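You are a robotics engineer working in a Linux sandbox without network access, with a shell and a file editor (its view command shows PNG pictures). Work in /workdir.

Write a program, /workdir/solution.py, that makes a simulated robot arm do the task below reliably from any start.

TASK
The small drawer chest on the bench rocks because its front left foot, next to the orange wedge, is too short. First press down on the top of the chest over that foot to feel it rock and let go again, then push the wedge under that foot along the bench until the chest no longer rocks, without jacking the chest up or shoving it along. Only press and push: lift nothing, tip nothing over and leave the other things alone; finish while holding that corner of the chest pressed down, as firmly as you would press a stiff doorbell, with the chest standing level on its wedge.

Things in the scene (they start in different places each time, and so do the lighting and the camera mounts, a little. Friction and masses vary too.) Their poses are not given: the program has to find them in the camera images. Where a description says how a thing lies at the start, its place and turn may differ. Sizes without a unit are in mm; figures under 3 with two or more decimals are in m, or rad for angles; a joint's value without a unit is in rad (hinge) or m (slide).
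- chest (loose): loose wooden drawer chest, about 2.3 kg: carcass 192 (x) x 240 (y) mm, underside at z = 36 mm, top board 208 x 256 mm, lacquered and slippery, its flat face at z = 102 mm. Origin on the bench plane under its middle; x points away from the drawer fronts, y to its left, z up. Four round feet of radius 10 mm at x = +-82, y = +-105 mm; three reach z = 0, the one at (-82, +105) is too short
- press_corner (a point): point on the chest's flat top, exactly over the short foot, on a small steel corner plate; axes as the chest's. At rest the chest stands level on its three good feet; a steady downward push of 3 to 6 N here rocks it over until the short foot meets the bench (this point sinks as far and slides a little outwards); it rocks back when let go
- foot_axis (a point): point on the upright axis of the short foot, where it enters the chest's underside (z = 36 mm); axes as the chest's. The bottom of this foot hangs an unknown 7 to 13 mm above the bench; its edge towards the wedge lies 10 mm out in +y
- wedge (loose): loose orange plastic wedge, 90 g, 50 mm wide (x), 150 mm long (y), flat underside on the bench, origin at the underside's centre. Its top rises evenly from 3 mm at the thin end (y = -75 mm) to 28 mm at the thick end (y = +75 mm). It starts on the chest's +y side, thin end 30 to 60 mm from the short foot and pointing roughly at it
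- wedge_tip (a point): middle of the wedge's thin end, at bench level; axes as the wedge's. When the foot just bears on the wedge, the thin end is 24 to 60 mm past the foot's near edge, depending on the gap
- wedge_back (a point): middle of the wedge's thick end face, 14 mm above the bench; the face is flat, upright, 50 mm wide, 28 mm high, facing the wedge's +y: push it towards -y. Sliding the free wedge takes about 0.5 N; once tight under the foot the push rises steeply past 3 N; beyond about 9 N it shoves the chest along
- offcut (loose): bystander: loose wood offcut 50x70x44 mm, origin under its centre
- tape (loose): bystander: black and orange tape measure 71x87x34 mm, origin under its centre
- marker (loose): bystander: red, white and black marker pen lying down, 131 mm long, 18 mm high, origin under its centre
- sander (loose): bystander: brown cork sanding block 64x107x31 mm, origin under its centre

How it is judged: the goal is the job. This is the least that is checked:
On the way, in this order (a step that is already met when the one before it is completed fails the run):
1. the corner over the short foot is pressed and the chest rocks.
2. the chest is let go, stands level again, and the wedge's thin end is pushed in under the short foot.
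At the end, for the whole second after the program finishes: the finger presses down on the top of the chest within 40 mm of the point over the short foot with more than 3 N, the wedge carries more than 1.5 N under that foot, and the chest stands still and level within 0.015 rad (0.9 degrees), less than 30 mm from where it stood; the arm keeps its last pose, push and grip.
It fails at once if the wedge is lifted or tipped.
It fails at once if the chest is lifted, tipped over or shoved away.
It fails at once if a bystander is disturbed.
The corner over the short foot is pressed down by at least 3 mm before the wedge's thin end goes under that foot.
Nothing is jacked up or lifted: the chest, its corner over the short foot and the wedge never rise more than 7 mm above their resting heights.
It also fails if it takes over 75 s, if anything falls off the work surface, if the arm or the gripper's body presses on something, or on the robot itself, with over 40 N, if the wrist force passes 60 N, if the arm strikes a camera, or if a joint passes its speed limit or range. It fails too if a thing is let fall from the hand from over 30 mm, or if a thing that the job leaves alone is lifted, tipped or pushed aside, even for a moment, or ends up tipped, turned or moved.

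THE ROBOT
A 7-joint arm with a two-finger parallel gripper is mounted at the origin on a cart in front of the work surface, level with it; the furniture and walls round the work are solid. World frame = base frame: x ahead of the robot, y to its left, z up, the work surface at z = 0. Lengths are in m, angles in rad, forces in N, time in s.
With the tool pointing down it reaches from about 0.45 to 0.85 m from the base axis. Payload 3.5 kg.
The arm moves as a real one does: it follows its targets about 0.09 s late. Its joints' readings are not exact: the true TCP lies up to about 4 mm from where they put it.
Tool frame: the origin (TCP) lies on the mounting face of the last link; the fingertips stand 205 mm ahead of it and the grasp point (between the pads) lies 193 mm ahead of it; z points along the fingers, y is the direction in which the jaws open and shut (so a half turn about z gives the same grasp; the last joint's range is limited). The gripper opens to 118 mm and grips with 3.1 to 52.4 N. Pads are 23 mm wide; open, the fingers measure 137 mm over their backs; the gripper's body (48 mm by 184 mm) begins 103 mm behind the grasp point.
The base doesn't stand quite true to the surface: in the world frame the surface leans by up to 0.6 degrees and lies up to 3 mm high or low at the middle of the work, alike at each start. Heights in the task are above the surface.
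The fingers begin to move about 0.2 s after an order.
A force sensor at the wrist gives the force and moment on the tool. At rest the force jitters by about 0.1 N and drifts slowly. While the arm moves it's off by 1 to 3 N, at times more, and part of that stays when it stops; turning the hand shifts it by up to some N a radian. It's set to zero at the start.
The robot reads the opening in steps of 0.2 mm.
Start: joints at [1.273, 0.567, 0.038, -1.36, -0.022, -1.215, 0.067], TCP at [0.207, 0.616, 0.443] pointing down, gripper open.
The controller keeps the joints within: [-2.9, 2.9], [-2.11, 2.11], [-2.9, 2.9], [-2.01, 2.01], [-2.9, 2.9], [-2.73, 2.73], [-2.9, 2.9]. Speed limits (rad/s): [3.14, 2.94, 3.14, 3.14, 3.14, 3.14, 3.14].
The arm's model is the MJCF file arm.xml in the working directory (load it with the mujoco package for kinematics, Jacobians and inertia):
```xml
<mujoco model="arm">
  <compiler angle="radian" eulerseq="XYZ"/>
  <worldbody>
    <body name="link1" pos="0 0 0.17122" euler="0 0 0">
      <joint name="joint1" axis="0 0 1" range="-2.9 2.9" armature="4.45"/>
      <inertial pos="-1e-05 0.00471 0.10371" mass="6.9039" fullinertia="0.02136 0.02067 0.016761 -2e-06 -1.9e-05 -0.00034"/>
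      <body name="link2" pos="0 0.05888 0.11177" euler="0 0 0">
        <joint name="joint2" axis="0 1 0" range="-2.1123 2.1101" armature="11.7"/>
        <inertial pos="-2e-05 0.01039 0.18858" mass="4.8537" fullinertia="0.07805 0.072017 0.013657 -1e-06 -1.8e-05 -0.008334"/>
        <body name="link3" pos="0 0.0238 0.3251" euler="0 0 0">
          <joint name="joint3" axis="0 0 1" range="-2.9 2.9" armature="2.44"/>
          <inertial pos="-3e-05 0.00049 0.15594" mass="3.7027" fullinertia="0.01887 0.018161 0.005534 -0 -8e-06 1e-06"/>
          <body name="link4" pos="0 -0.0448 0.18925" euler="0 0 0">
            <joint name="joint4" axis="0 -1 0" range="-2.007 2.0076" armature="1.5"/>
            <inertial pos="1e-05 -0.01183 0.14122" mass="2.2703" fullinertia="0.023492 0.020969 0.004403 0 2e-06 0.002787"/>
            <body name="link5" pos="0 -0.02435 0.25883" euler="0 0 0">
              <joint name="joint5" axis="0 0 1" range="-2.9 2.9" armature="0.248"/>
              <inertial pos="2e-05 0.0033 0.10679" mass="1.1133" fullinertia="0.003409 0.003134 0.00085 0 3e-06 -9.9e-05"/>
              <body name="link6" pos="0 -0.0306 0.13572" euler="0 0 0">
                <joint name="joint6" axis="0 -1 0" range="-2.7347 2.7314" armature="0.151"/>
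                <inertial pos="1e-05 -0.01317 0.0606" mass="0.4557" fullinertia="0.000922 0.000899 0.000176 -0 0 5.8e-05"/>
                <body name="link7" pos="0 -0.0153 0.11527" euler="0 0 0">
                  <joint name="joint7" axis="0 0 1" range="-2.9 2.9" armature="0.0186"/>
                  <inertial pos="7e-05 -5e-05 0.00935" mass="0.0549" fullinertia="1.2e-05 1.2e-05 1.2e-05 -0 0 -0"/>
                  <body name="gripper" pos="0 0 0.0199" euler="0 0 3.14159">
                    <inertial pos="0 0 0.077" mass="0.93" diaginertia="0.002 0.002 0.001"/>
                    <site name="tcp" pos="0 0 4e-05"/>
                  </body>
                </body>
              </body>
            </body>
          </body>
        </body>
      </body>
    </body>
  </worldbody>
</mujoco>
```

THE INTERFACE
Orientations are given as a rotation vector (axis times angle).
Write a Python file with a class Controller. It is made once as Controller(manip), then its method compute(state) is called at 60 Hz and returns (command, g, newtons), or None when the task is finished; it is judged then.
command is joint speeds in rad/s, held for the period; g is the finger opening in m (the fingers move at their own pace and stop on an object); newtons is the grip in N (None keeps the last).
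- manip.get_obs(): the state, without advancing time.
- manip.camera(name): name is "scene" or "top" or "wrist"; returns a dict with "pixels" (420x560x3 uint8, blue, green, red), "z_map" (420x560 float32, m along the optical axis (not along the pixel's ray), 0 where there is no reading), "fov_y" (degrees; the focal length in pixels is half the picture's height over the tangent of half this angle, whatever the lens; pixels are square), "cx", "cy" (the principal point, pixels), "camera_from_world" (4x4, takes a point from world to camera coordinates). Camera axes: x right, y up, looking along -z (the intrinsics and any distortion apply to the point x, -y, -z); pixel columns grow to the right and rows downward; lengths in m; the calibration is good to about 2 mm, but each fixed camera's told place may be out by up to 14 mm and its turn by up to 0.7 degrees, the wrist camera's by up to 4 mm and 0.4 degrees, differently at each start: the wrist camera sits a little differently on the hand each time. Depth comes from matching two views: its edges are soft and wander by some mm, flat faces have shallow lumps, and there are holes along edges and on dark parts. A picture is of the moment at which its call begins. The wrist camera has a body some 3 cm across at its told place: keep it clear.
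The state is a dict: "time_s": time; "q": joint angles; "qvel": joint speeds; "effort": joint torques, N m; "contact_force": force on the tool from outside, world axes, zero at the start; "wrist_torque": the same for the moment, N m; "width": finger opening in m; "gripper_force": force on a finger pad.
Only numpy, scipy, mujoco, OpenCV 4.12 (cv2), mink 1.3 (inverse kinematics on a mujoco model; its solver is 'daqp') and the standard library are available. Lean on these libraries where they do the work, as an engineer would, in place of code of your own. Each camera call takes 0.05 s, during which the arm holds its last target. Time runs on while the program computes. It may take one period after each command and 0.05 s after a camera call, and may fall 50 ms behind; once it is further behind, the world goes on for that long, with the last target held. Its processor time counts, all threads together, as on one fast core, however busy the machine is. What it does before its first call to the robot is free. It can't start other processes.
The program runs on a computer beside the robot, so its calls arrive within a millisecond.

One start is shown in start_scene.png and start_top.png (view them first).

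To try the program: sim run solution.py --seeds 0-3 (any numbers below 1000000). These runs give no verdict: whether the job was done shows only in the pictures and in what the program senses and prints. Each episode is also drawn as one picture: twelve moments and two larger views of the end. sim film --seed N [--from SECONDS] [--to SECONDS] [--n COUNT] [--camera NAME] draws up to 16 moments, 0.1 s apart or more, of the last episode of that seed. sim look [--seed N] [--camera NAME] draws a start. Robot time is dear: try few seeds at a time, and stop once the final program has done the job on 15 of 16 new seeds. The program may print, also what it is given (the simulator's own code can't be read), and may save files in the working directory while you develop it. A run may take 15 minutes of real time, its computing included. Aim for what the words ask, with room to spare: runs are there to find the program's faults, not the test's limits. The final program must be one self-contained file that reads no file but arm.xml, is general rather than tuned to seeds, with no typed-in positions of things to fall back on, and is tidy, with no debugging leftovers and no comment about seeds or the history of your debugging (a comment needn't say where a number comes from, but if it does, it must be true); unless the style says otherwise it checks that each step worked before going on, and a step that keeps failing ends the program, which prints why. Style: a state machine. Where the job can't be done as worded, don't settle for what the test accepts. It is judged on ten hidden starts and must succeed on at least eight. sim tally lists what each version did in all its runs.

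View /workdir/start_scene.png

View /workdir/start_top.png

```bash
cd /workdir; ls -la; sim --help; sim run --help; sim look --help; sim film --help; nproc; python -c "import matplotlib; print(matplotlib.__version__)"
```

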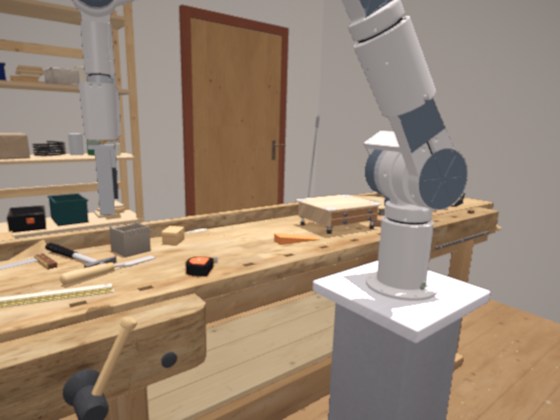

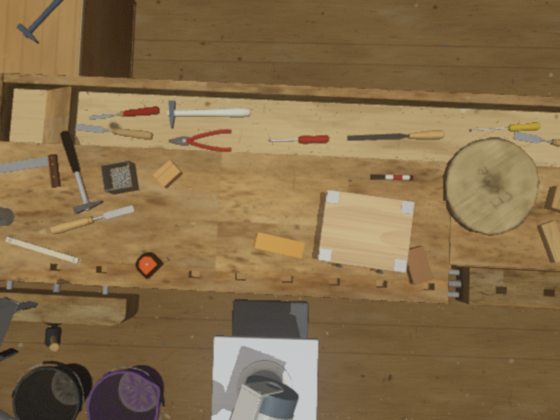

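```text
total 556
drwxr-xr-x  3 agent agent   4096 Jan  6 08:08 .
drwxr-xr-x 23 root  root    4096 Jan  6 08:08 ..
-rw-r--r--  1 agent agent   2402 Jan  1  1970 arm.xml
drwxr-xr-x  2 agent agent   4096 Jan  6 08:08 pics
-rw-r--r--  1 agent agent 246384 Jan  1  1970 start_scene.png
-rw-r--r--  1 agent agent 300758 Jan  1  1970 start_top.png
usage: sim [-h] {run,look,film,tally} ...

positional arguments:
  {run,look,film,tally}

options:
  -h, --help            show this help message and exit
usage: sim run [-h] [--seeds SEEDS] [--film] program

positional arguments:
  program

options:
  -h, --help     show this help message and exit
  --seeds SEEDS
  --film
usage: sim look [-h] [--seed SEED] [--camera CAMERA]

options:
  -h, --help       show this help message and exit
  --seed SEED
  --camera CAMERA
usage: sim film [-h] [--seed SEED] [--from START] [--to STOP] [--n N]
                [--camera CAMERA]

options:
  -h, --help       show this help message and exit
  --seed SEED
  --from START
  --to STOP
  --n N
  --camera CAMERA
4
Traceback (most recent call last):
  File "<string>", line 1, in <module>
    import matplotlib; print(matplotlib.__version__)
    ^^^^^^^^^^^^^^^^^
ModuleNotFoundError: No module named 'matplotlib'
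```

```bash
cd /workdir; mkdir -p dev; cat > dev/probe.py <<'E'
import pickle, numpy as np, time
class Controller:
    def __init__(s, manip):
        s.m=manip
    def compute(s, st):
        d={n:s.m.camera(n) for n in ("top","scene","wrist")}
        d['st']=st
        import os
        k=len([f for f in os.listdir('/workdir/dev') if f.startswith('p0_')])
        pickle.dump(d,open(f'/workdir/dev/p0_{k}.pkl','wb'))
        print(st)
        for n in ("top","scene","wrist"): print(n,{k:v for k,v in d[n].items() if k not in('pixels','z_map')})
        return None
E
sim run dev/probe.py --seeds 0-3; ls dev pics
```

```text
seed 0: ran (1.45 s)
  peaks (forces smoothed over 0.04 s; joint_speed as a share of its limit): {'wrist_N': 0.02, 'joint_speed': 0.0}
  printed:
    {'time_s': 0.0, 'q': array([ 1.27278658,  0.56744046,  0.03860729, -1.36060931, -0.02201699,
           -1.21531529,  0.06700987]), 'qvel': array([-7.93930959e-04, -5.57511756e-05, -3.23360510e-04,  7.43592992e-04,
           -2.97110186e-05, -3.52920790e-06,  3.82860525e-04]), 'effort': array([ 2.28233837e-01, -3.93171384e+01, -1.54592491e+00,  1.18753663e+01,
           -5.58958120e-01,  1.22181044e-02,  1.38198436e-02]), 'contact_force': array([0., 0., 0.]), 'wrist_torque': array([-0.00225132, -0.00145624, -0.00338634]), 'gripper_force': 0.0, 'width': 0.117831}
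    top {'fov_y': 49.59521172556332, 'cx': 271.401839642563, 'cy': 212.42944521570712, 'camera_from_world': array([[-3.01458671e-03, -9.99979527e-01,  5.64425987e-03,
            -3.26659529e-04],
           [ 9.98600113e-01, -2.71226530e-03,  5.28247916e-02,
            -5.32000477e-01],
           [-5.28084014e-02,  5.79560346e-03,  9.98587845e-01,
            -1.37736524e+00],
           [ 0.00000000e+00,  0.00000000e+00,  0.00000000e+00,
             1.00000000e+00]])}
    scene {'fov_y': 56.972073787267206, 'cx': 277.17513973540014, 'cy': 214.7517287363997, 'camera_from_world': array([[-0.6412559 , -0.76679642, -0.02853278,  0.2821489 ],
           [ 0.15148457, -0.16296105,  0.97493391, -0.15634433],
           [-0.75222556,  0.62085984,  0.22065756, -0.95607723],
           [ 0.        ,  0.        ,  0.        ,  1.        ]])}
    wrist {'fov_y': 57.663719444852106, 'cx': 277.8616643116747, 'cy': 213.05077224282846, 'camera_from_world': array([[ 9.47720812e-01, -3.19100526e-01,  3.40246908e-04,
            -7.09202504e-03],
           [ 3.09533286e-01,  9.19046156e-01, -2.44014973e-01,
            -5.97936214e-01],
           [ 7.75526037e-02,  2.31363386e-01,  9.69771405e-01,
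            -5.84058881e-01],
           [ 0.00000000e+00,  0.00000000e+00,  0.00000000e+00,
             1.00000000e+00]])}
seed 1: ran (1.45 s)
  peaks (forces smoothed over 0.04 s; joint_speed as a share of its limit): {'wrist_N': 0.02, 'joint_speed': 0.0}
  printed:
    {'time_s': 0.0, 'q': array([ 1.2727929 ,  0.56744625,  0.03859847, -1.3606156 , -0.02201521,
           -1.21529857,  0.06699738]), 'qvel': array([-6.97993026e-04,  1.87896825e-04,  9.28336164e-04,  1.31115710e-03,
            5.26427501e-05, -5.01521982e-04,  5.70820424e-04]), 'effort': array([ 2.30249270e-01, -3.93021417e+01, -1.53871544e+00,  1.18932182e+01,
           -5.45599218e-01,  1.79779017e-02,  1.35850350e-02]), 'contact_force': array([0., 0., 0.]), 'wrist_torque': array([ 0.00334167, -0.0076456 ,  0.00226203]), 'gripper_force': 0.0, 'width': 0.117831}
    top {'fov_y': 49.59521172556332, 'cx': 271.401839642563, 'cy': 212.42944521570712, 'camera_from_world': array([[-1.90438142e-02, -9.99803104e-01,  5.57553046e-03,
            -7.34740561e-04],
           [ 9.99399104e-01, -1.88739932e-02,  2.90723675e-02,
            -4.88707403e-01],
           [-2.89614107e-02,  6.12582892e-03,  9.99561759e-01,
            -1.37906343e+00],
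           [ 0.00000000e+00,  0.00000000e+00,  0.00000000e+00,
             1.00000000e+00]])}
    scene {'fov_y': 56.972073787267206, 'cx': 277.17513973540014, 'cy': 214.7517287363997, 'camera_from_world': array([[-0.61728704, -0.78669538, -0.00819065,  0.33091388],
           [ 0.16727864, -0.14141519,  0.97571492, -0.1609067 ],
           [-0.7687487 ,  0.60092606,  0.2188911 , -0.94451919],
           [ 0.        ,  0.        ,  0.        ,  1.        ]])}
    wrist {'fov_y': 57.663719444852106, 'cx': 277.8616643116747, 'cy': 213.05077224282846, 'camera_from_world': array([[ 9.47720812e-01, -3.19100526e-01,  3.40246908e-04,
            -7.08521341e-03],
           [ 3.09533286e-01,  9.19046156e-01, -2.44014973e-01,
            -5.97937221e-01],
           [ 7.75526037e-02,  2.31363386e-01,  9.69771405e-01,
            -5.84057769e-01],
           [ 0.00000000e+00,  0.00000000e+00,  0.00000000e+00,
             1.00000000e+00]])}
seed 2: ran (1.45 s)
  peaks (forces smoothed over 0.04 s; joint_speed as a share of its limit): {'wrist_N': 0.02, 'joint_speed': 0.0}
  printed:
    {'time_s': 0.0, 'q': array([ 1.2728014 ,  0.56744647,  0.03860254, -1.3606099 , -0.02202208,
           -1.2152935 ,  0.06700159]), 'qvel': array([ 2.71111351e-04,  4.49660066e-04,  6.13153330e-04,  2.65298723e-04,
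           -2.83467424e-05, -8.36278232e-04,  3.68019416e-04]), 'effort': array([ 2.27963290e-01, -3.93159070e+01, -1.56112924e+00,  1.18752027e+01,
           -5.54849604e-01,  1.32359115e-02, -2.40149750e-03]), 'contact_force': array([0., 0., 0.]), 'wrist_torque': array([ 0.00084159,  0.00439063, -0.0023913 ]), 'gripper_force': 0.0, 'width': 0.117831}
    top {'fov_y': 49.59521172556332, 'cx': 271.401839642563, 'cy': 212.42944521570712, 'camera_from_world': array([[-3.06686872e-02, -9.99528099e-01, -1.73521494e-03,
             3.35309395e-03],
           [ 9.98036602e-01, -3.07176823e-02,  5.45835678e-02,
            -5.19140638e-01],
           [-5.46111116e-02, -5.78016578e-05,  9.98507698e-01,
            -1.40424853e+00],
           [ 0.00000000e+00,  0.00000000e+00,  0.00000000e+00,
             1.00000000e+00]])}
    scene {'fov_y': 56.972073787267206, 'cx': 277.17513973540014, 'cy': 214.7517287363997, 'camera_from_world': array([[-0.62534046, -0.78034787, -0.00255193,  0.29159614],
           [ 0.1747415 , -0.14321674,  0.97414289, -0.15800273],
           [-0.76053581,  0.60872503,  0.22591838, -0.96216483],
           [ 0.        ,  0.        ,  0.        ,  1.        ]])}
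    wrist {'fov_y': 57.663719444852106, 'cx': 277.8616643116747, 'cy': 213.05077224282846, 'camera_from_world': array([[ 9.47720812e-01, -3.19100526e-01,  3.40246908e-04,
            -7.07993506e-03],
           [ 3.09533286e-01,  9.19046156e-01, -2.44014973e-01,
            -5.97935510e-01],
           [ 7.75526037e-02,  2.31363386e-01,  9.69771405e-01,
            -5.84057042e-01],
           [ 0.00000000e+00,  0.00000000e+00,  0.00000000e+00,
             1.00000000e+00]])}
seed 3: ran (1.45 s)
  peaks (forces smoothed over 0.04 s; joint_speed as a share of its limit): {'wrist_N': 0.02, 'joint_speed': 0.0}
  printed:
    {'time_s': 0.0, 'q': array([ 1.27279528,  0.56744533,  0.03859623, -1.36061062, -0.0220067 ,
           -1.2153019 ,  0.06700359]), 'qvel': array([-7.13471489e-05,  5.79142914e-04,  9.05128473e-05,  4.18052033e-04,
           -3.46198777e-04, -1.39870203e-03,  2.82463089e-04]), 'effort': array([ 2.43188886e-01, -3.93095028e+01, -1.55329961e+00,  1.18615069e+01,
           -5.55239492e-01,  2.19403934e-02,  1.67149180e-02]), 'contact_force': array([0., 0., 0.]), 'wrist_torque': array([-0.00222403, -0.0030918 , -0.0047279 ]), 'gripper_force': 0.0, 'width': 0.117831}
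    top {'fov_y': 49.59521172556332, 'cx': 271.401839642563, 'cy': 212.42944521570712, 'camera_from_world': array([[-0.01223212, -0.99990471,  0.00639905, -0.01617063],
           [ 0.9992531 , -0.01198905,  0.03673569, -0.50800858],
           [-0.03665547,  0.00684363,  0.99930453, -1.4060157 ],
           [ 0.        ,  0.        ,  0.        ,  1.        ]])}
    scene {'fov_y': 56.972073787267206, 'cx': 277.17513973540014, 'cy': 214.7517287363997, 'camera_from_world': array([[-0.61349698, -0.78930821,  0.02477922,  0.31267427],
           [ 0.18019504, -0.10937   ,  0.97753156, -0.18862124],
           [-0.76886358,  0.60417775,  0.20932759, -0.95659142],
           [ 0.        ,  0.        ,  0.        ,  1.        ]])}
    wrist {'fov_y': 57.663719444852106, 'cx': 277.8616643116747, 'cy': 213.05077224282846, 'camera_from_world': array([[ 9.47720812e-01, -3.19100526e-01,  3.40246908e-04,
            -7.08874530e-03],
           [ 3.09533286e-01,  9.19046156e-01, -2.44014973e-01,
            -5.97937845e-01],
           [ 7.75526037e-02,  2.31363386e-01,  9.69771405e-01,
            -5.84058289e-01],
           [ 0.00000000e+00,  0.00000000e+00,  0.00000000e+00,
             1.00000000e+00]])}
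4 run
dev:
p0_0.pkl
p0_1.pkl
p0_2.pkl
p0_3.pkl
probe.py

pics:
```

```bash
cd /workdir; cat > dev/v.py <<'E'
import pickle,numpy as np,cv2
def cloud(c):
    z=c['z_map'];H,W=z.shape;f=H/2/np.tan(np.radians(c['fov_y'])/2)
    u,v=np.meshgrid(np.arange(W),np.arange(H))
    P=np.stack([(u-c['cx'])/f*z,-(v-c['cy'])/f*z,-z],-1)
    T=np.linalg.inv(c['camera_from_world'])
    return P@T[:3,:3].T+T[:3,3]
def hm(c,lo=-.02,hi=.12):
    P=cloud(c);h=np.clip((P[...,2]-lo)/(hi-lo)*255,0,255).astype(np.uint8)
    im=cv2.applyColorMap(h,cv2.COLORMAP_TURBO);im[c['z_map']==0]=0;return im
if __name__=='__main__':
    rows=[]
    for k in range(4):
        d=pickle.load(open(f'dev/p0_{k}.pkl','rb'))
        rows.append(np.hstack([d['top']['pixels'],hm(d['top']),d['wrist']['pixels']]))
    cv2.imwrite('dev/a.png',np.vstack(rows))
    import mujoco
    m=mujoco.MjModel.from_xml_path('arm.xml');D=mujoco.MjData(m);D.qpos[:]=d['st']['q'];mujoco.mj_kinematics(m,D)
    T=np.eye(4);T[:3,:3]=D.site_xmat[0].reshape(3,3);T[:3,3]=D.site_xpos[0]
    np.set_printoptions(precision=4,suppress=True);print(T);print(np.linalg.inv(T)@np.linalg.inv(d['wrist']['camera_from_world']))
    for n in('top','scene'):print(np.linalg.inv(d[n]['camera_from_world'])[:3,3])
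E
python dev/v.py
```

View /workdir/dev/a.png

```text
[[ 0.3191  0.9477 -0.0005  0.2074]
 [ 0.9477 -0.3191 -0.0013  0.616 ]
 [-0.0014 -0.     -1.      0.4423]
 [ 0.      0.      0.      1.    ]]
[[-0.      0.9701  0.2427  0.0724]
 [ 1.      0.0001 -0.0003  0.007 ]
 [-0.0004  0.2427 -0.9701  0.0217]
 [ 0.      0.      0.      1.    ]]
[ 0.4485 -0.0015  1.3927]
[-0.4949  0.8052  0.3665]
```

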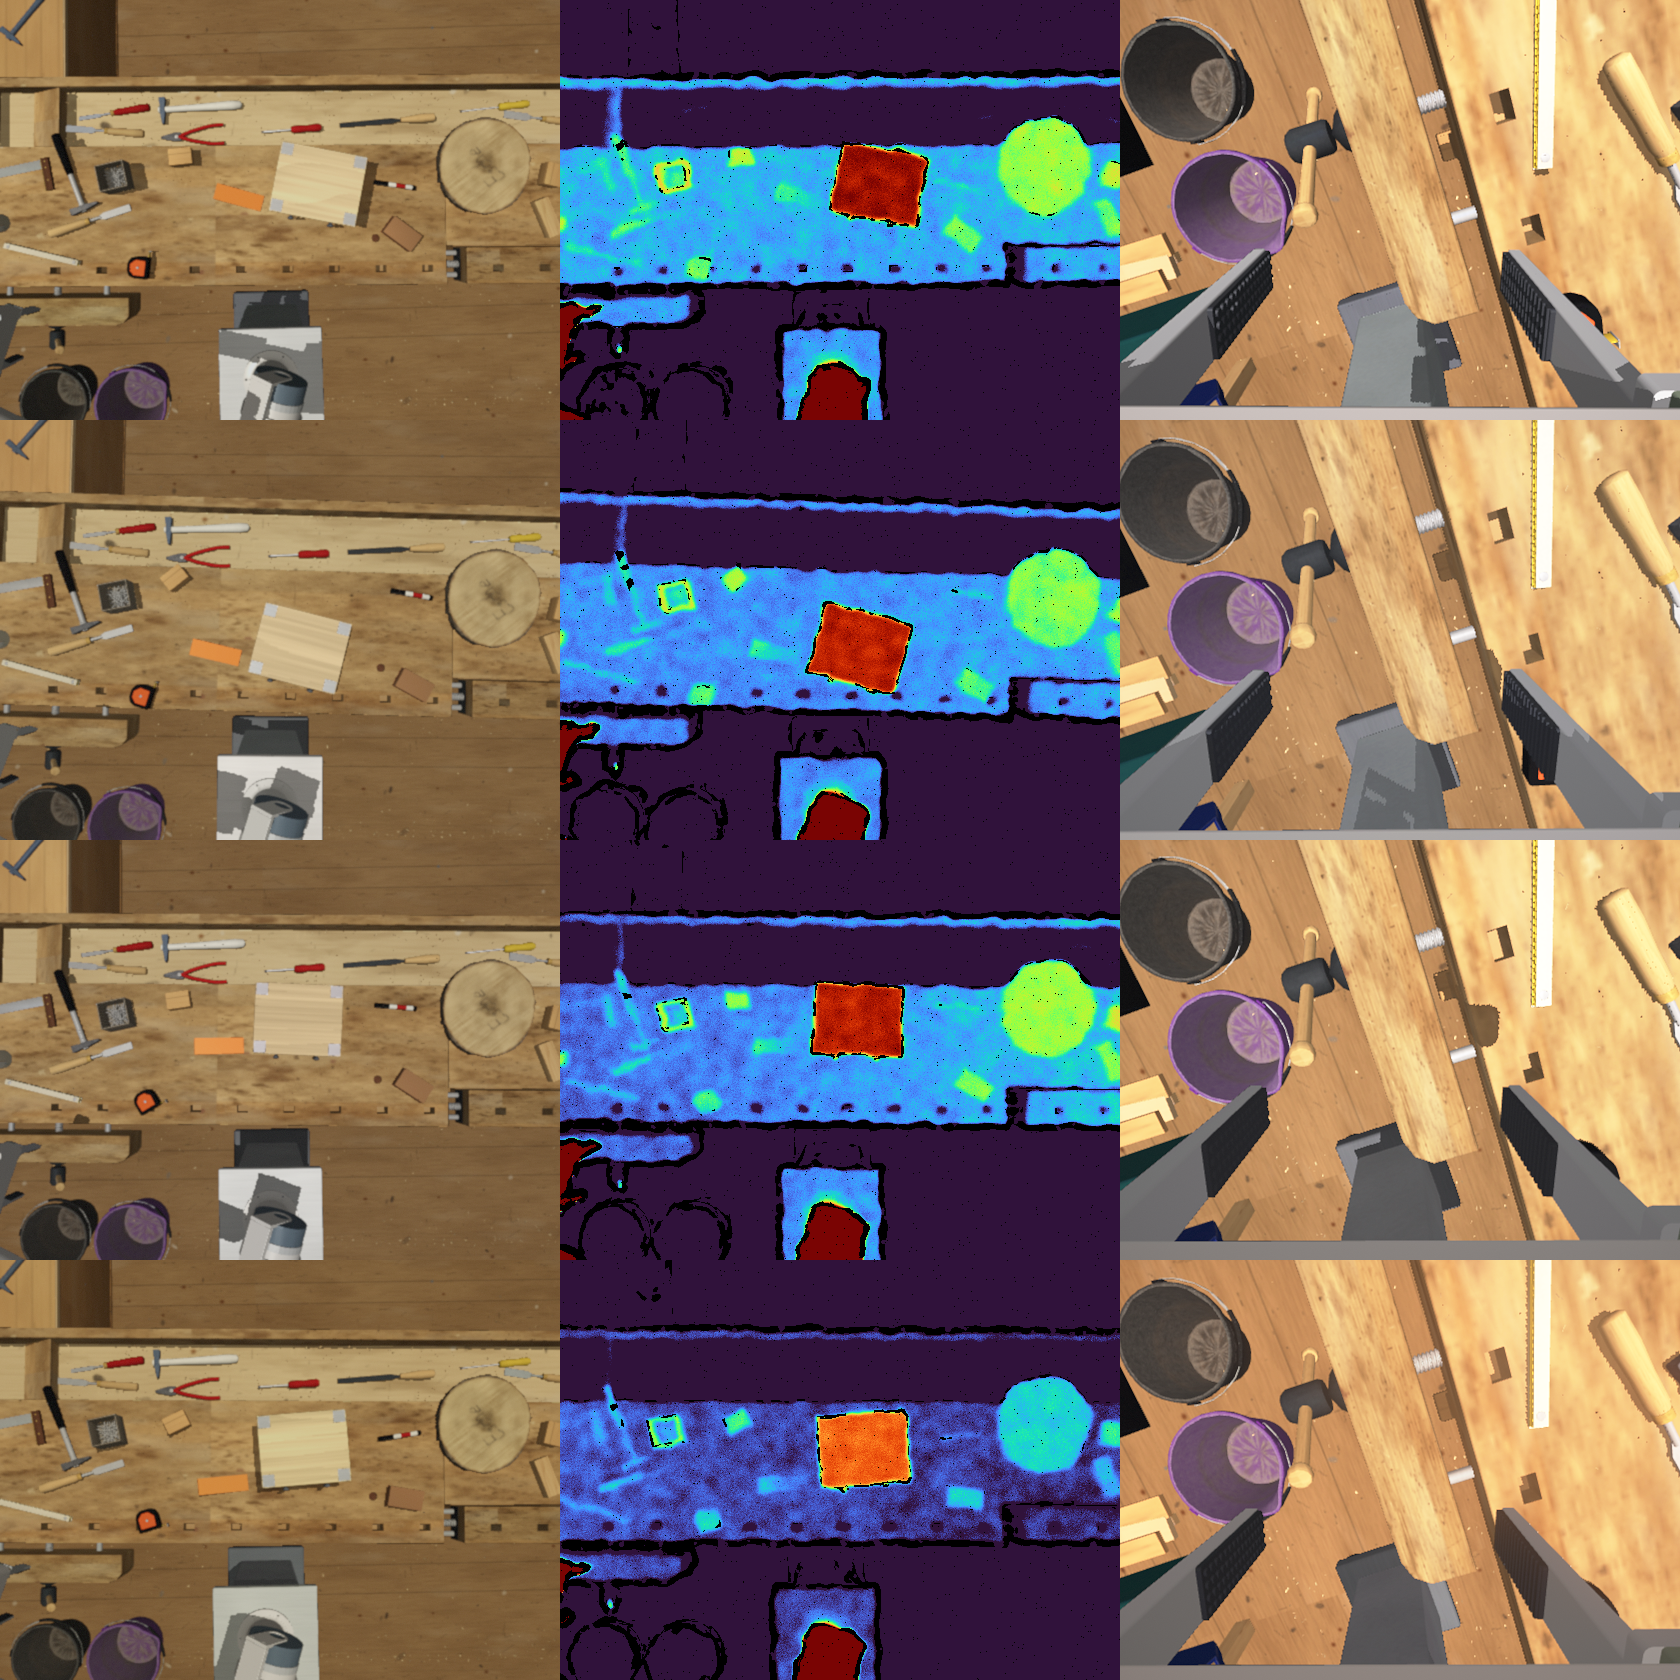

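```bash
cd /workdir; cat > dev/t.py <<'E'
import pickle,numpy as np,cv2,sys
sys.path.insert(0,'dev')
from v import *
np.set_printoptions(precision=4,suppress=True)
rows=[]
for k in range(4):
    d=pickle.load(open(f'dev/p0_{k}.pkl','rb'));c=d['top'];P=cloud(c)
    hsv=cv2.cvtColor(c['pixels'],cv2.COLOR_BGR2HSV)
    s=np.s_[130:290,170:400]
    up=lambda a:cv2.resize(a[s],None,fx=2.5,fy=2.5,interpolation=0)
    g=lambda a:cv2.cvtColor(a,cv2.COLOR_GRAY2BGR)
    rows.append(np.hstack([up(c['pixels']),up(g(np.clip(hsv[...,0].astype(int)*8,0,255).astype(np.uint8))),up(g(hsv[...,1].copy()))]))
    for (u,v) in [[(238,196),(275,195),(200,230)],[(215,232),(255,248),(200,200)],[(218,205),(260,205),(200,230)],[(222,224),(265,220),(200,190)]][k]:
        print(k,P[v,u],hsv[v,u],c['pixels'][v,u])
cv2.imwrite('dev/a.png',np.vstack(rows))
im=cv2.imread('start_top.png');print(cv2.cvtColor(im,cv2.COLOR_BGR2HSV)[245,280])
E
python dev/t.py; sim look --seed 4 --camera top; sim look --seed 5; ls pics
```

View /workdir/dev/a.png

```text
0 [0.5727 0.0895 0.024 ] [ 14 186 217] [ 59 133 217]
0 [ 0.5633 -0.0246  0.1203] [ 23  71 219] [158 205 219]
0 [0.4712 0.2125 0.0069] [ 18 117 174] [ 94 142 174]
1 [0.4726 0.1696 0.0215] [ 14 178 224] [ 68 142 224]
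1 [0.426  0.0456 0.1094] [ 24   6 200] [195 199 200]
1 [0.5718 0.2188 0.0006] [ 19 105 168] [ 99 142 168]
2 [0.5326 0.1431 0.0145] [ 14 170 230] [ 77 149 230]
2 [0.5259 0.0111 0.1117] [176   9 201] [195 194 201]
2 [0.4558 0.2012 0.0021] [ 18 117 168] [ 91 137 168]
3 [0.4562 0.1414 0.0044] [ 15 178 211] [ 64 138 211]
3 [0.4648 0.0092 0.0965] [ 27  15 171] [161 170 171]
3 [ 0.5624  0.2088 -0.0079] [ 18 113 169] [ 94 140 169]
[ 18 150 196]
picture: /workdir/pics/look_1.png
picture: /workdir/pics/look_2.png
look_1.png
look_2.png
```

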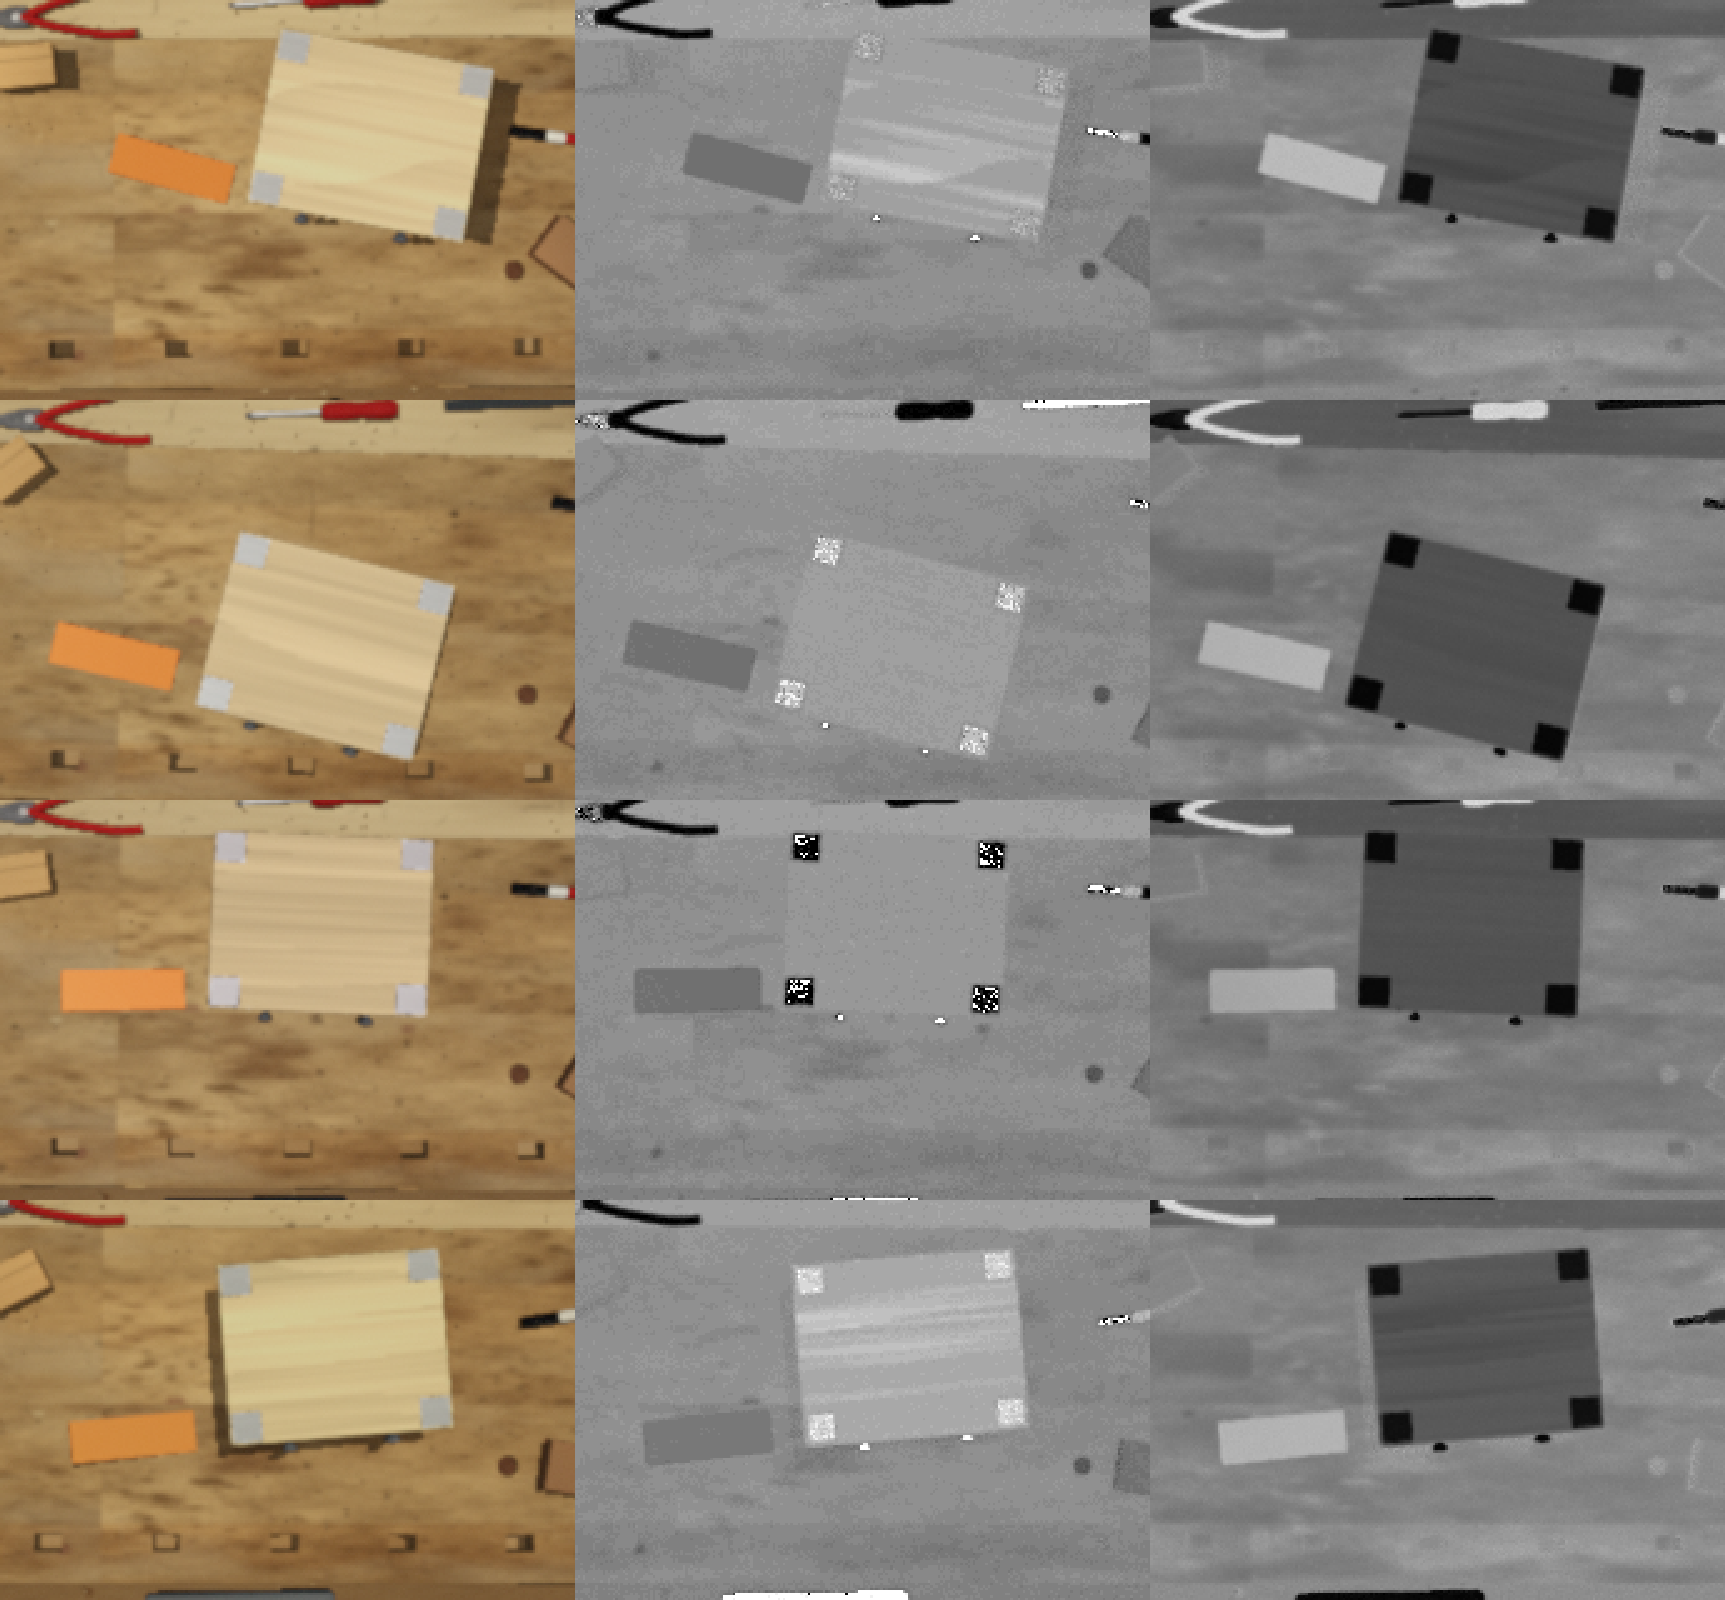

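```bash
cd /workdir; for s in 6 7 8 9 10 11 12 13 14 15 16 17 18 19; do sim look --seed $s --camera top >/dev/null; done; python - <<'E'
import cv2,numpy as np
fs=['start_top.png','pics/look_1.png']+[f'pics/look_{i}.png' for i in range(3,17)]
ims=[cv2.imread(f) for f in fs];print([i.shape for i in ims])
ims=[cv2.resize(cv2.resize(i,(560,420))[120:300,120:460],None,fx=1.3,fy=1.3) for i in ims]
cv2.imwrite('dev/a.png',np.vstack([np.hstack(ims[i:i+4]) for i in range(0,16,4)]))
S=[cv2.cvtColor(i,cv2.COLOR_BGR2HSV)[...,1] for i in ims]
cv2.imwrite('dev/b.png',np.vstack([np.hstack(S[i:i+4]) for i in range(0,16,4)]))
E
```

View /workdir/dev/a.png

View /workdir/dev/b.png

```text
[(420, 560, 3), (420, 560, 3), (420, 560, 3), (420, 560, 3), (420, 560, 3), (420, 560, 3), (420, 560, 3), (420, 560, 3), (420, 560, 3), (420, 560, 3), (420, 560, 3), (420, 560, 3), (420, 560, 3), (420, 560, 3), (420, 560, 3), (420, 560, 3)]
```

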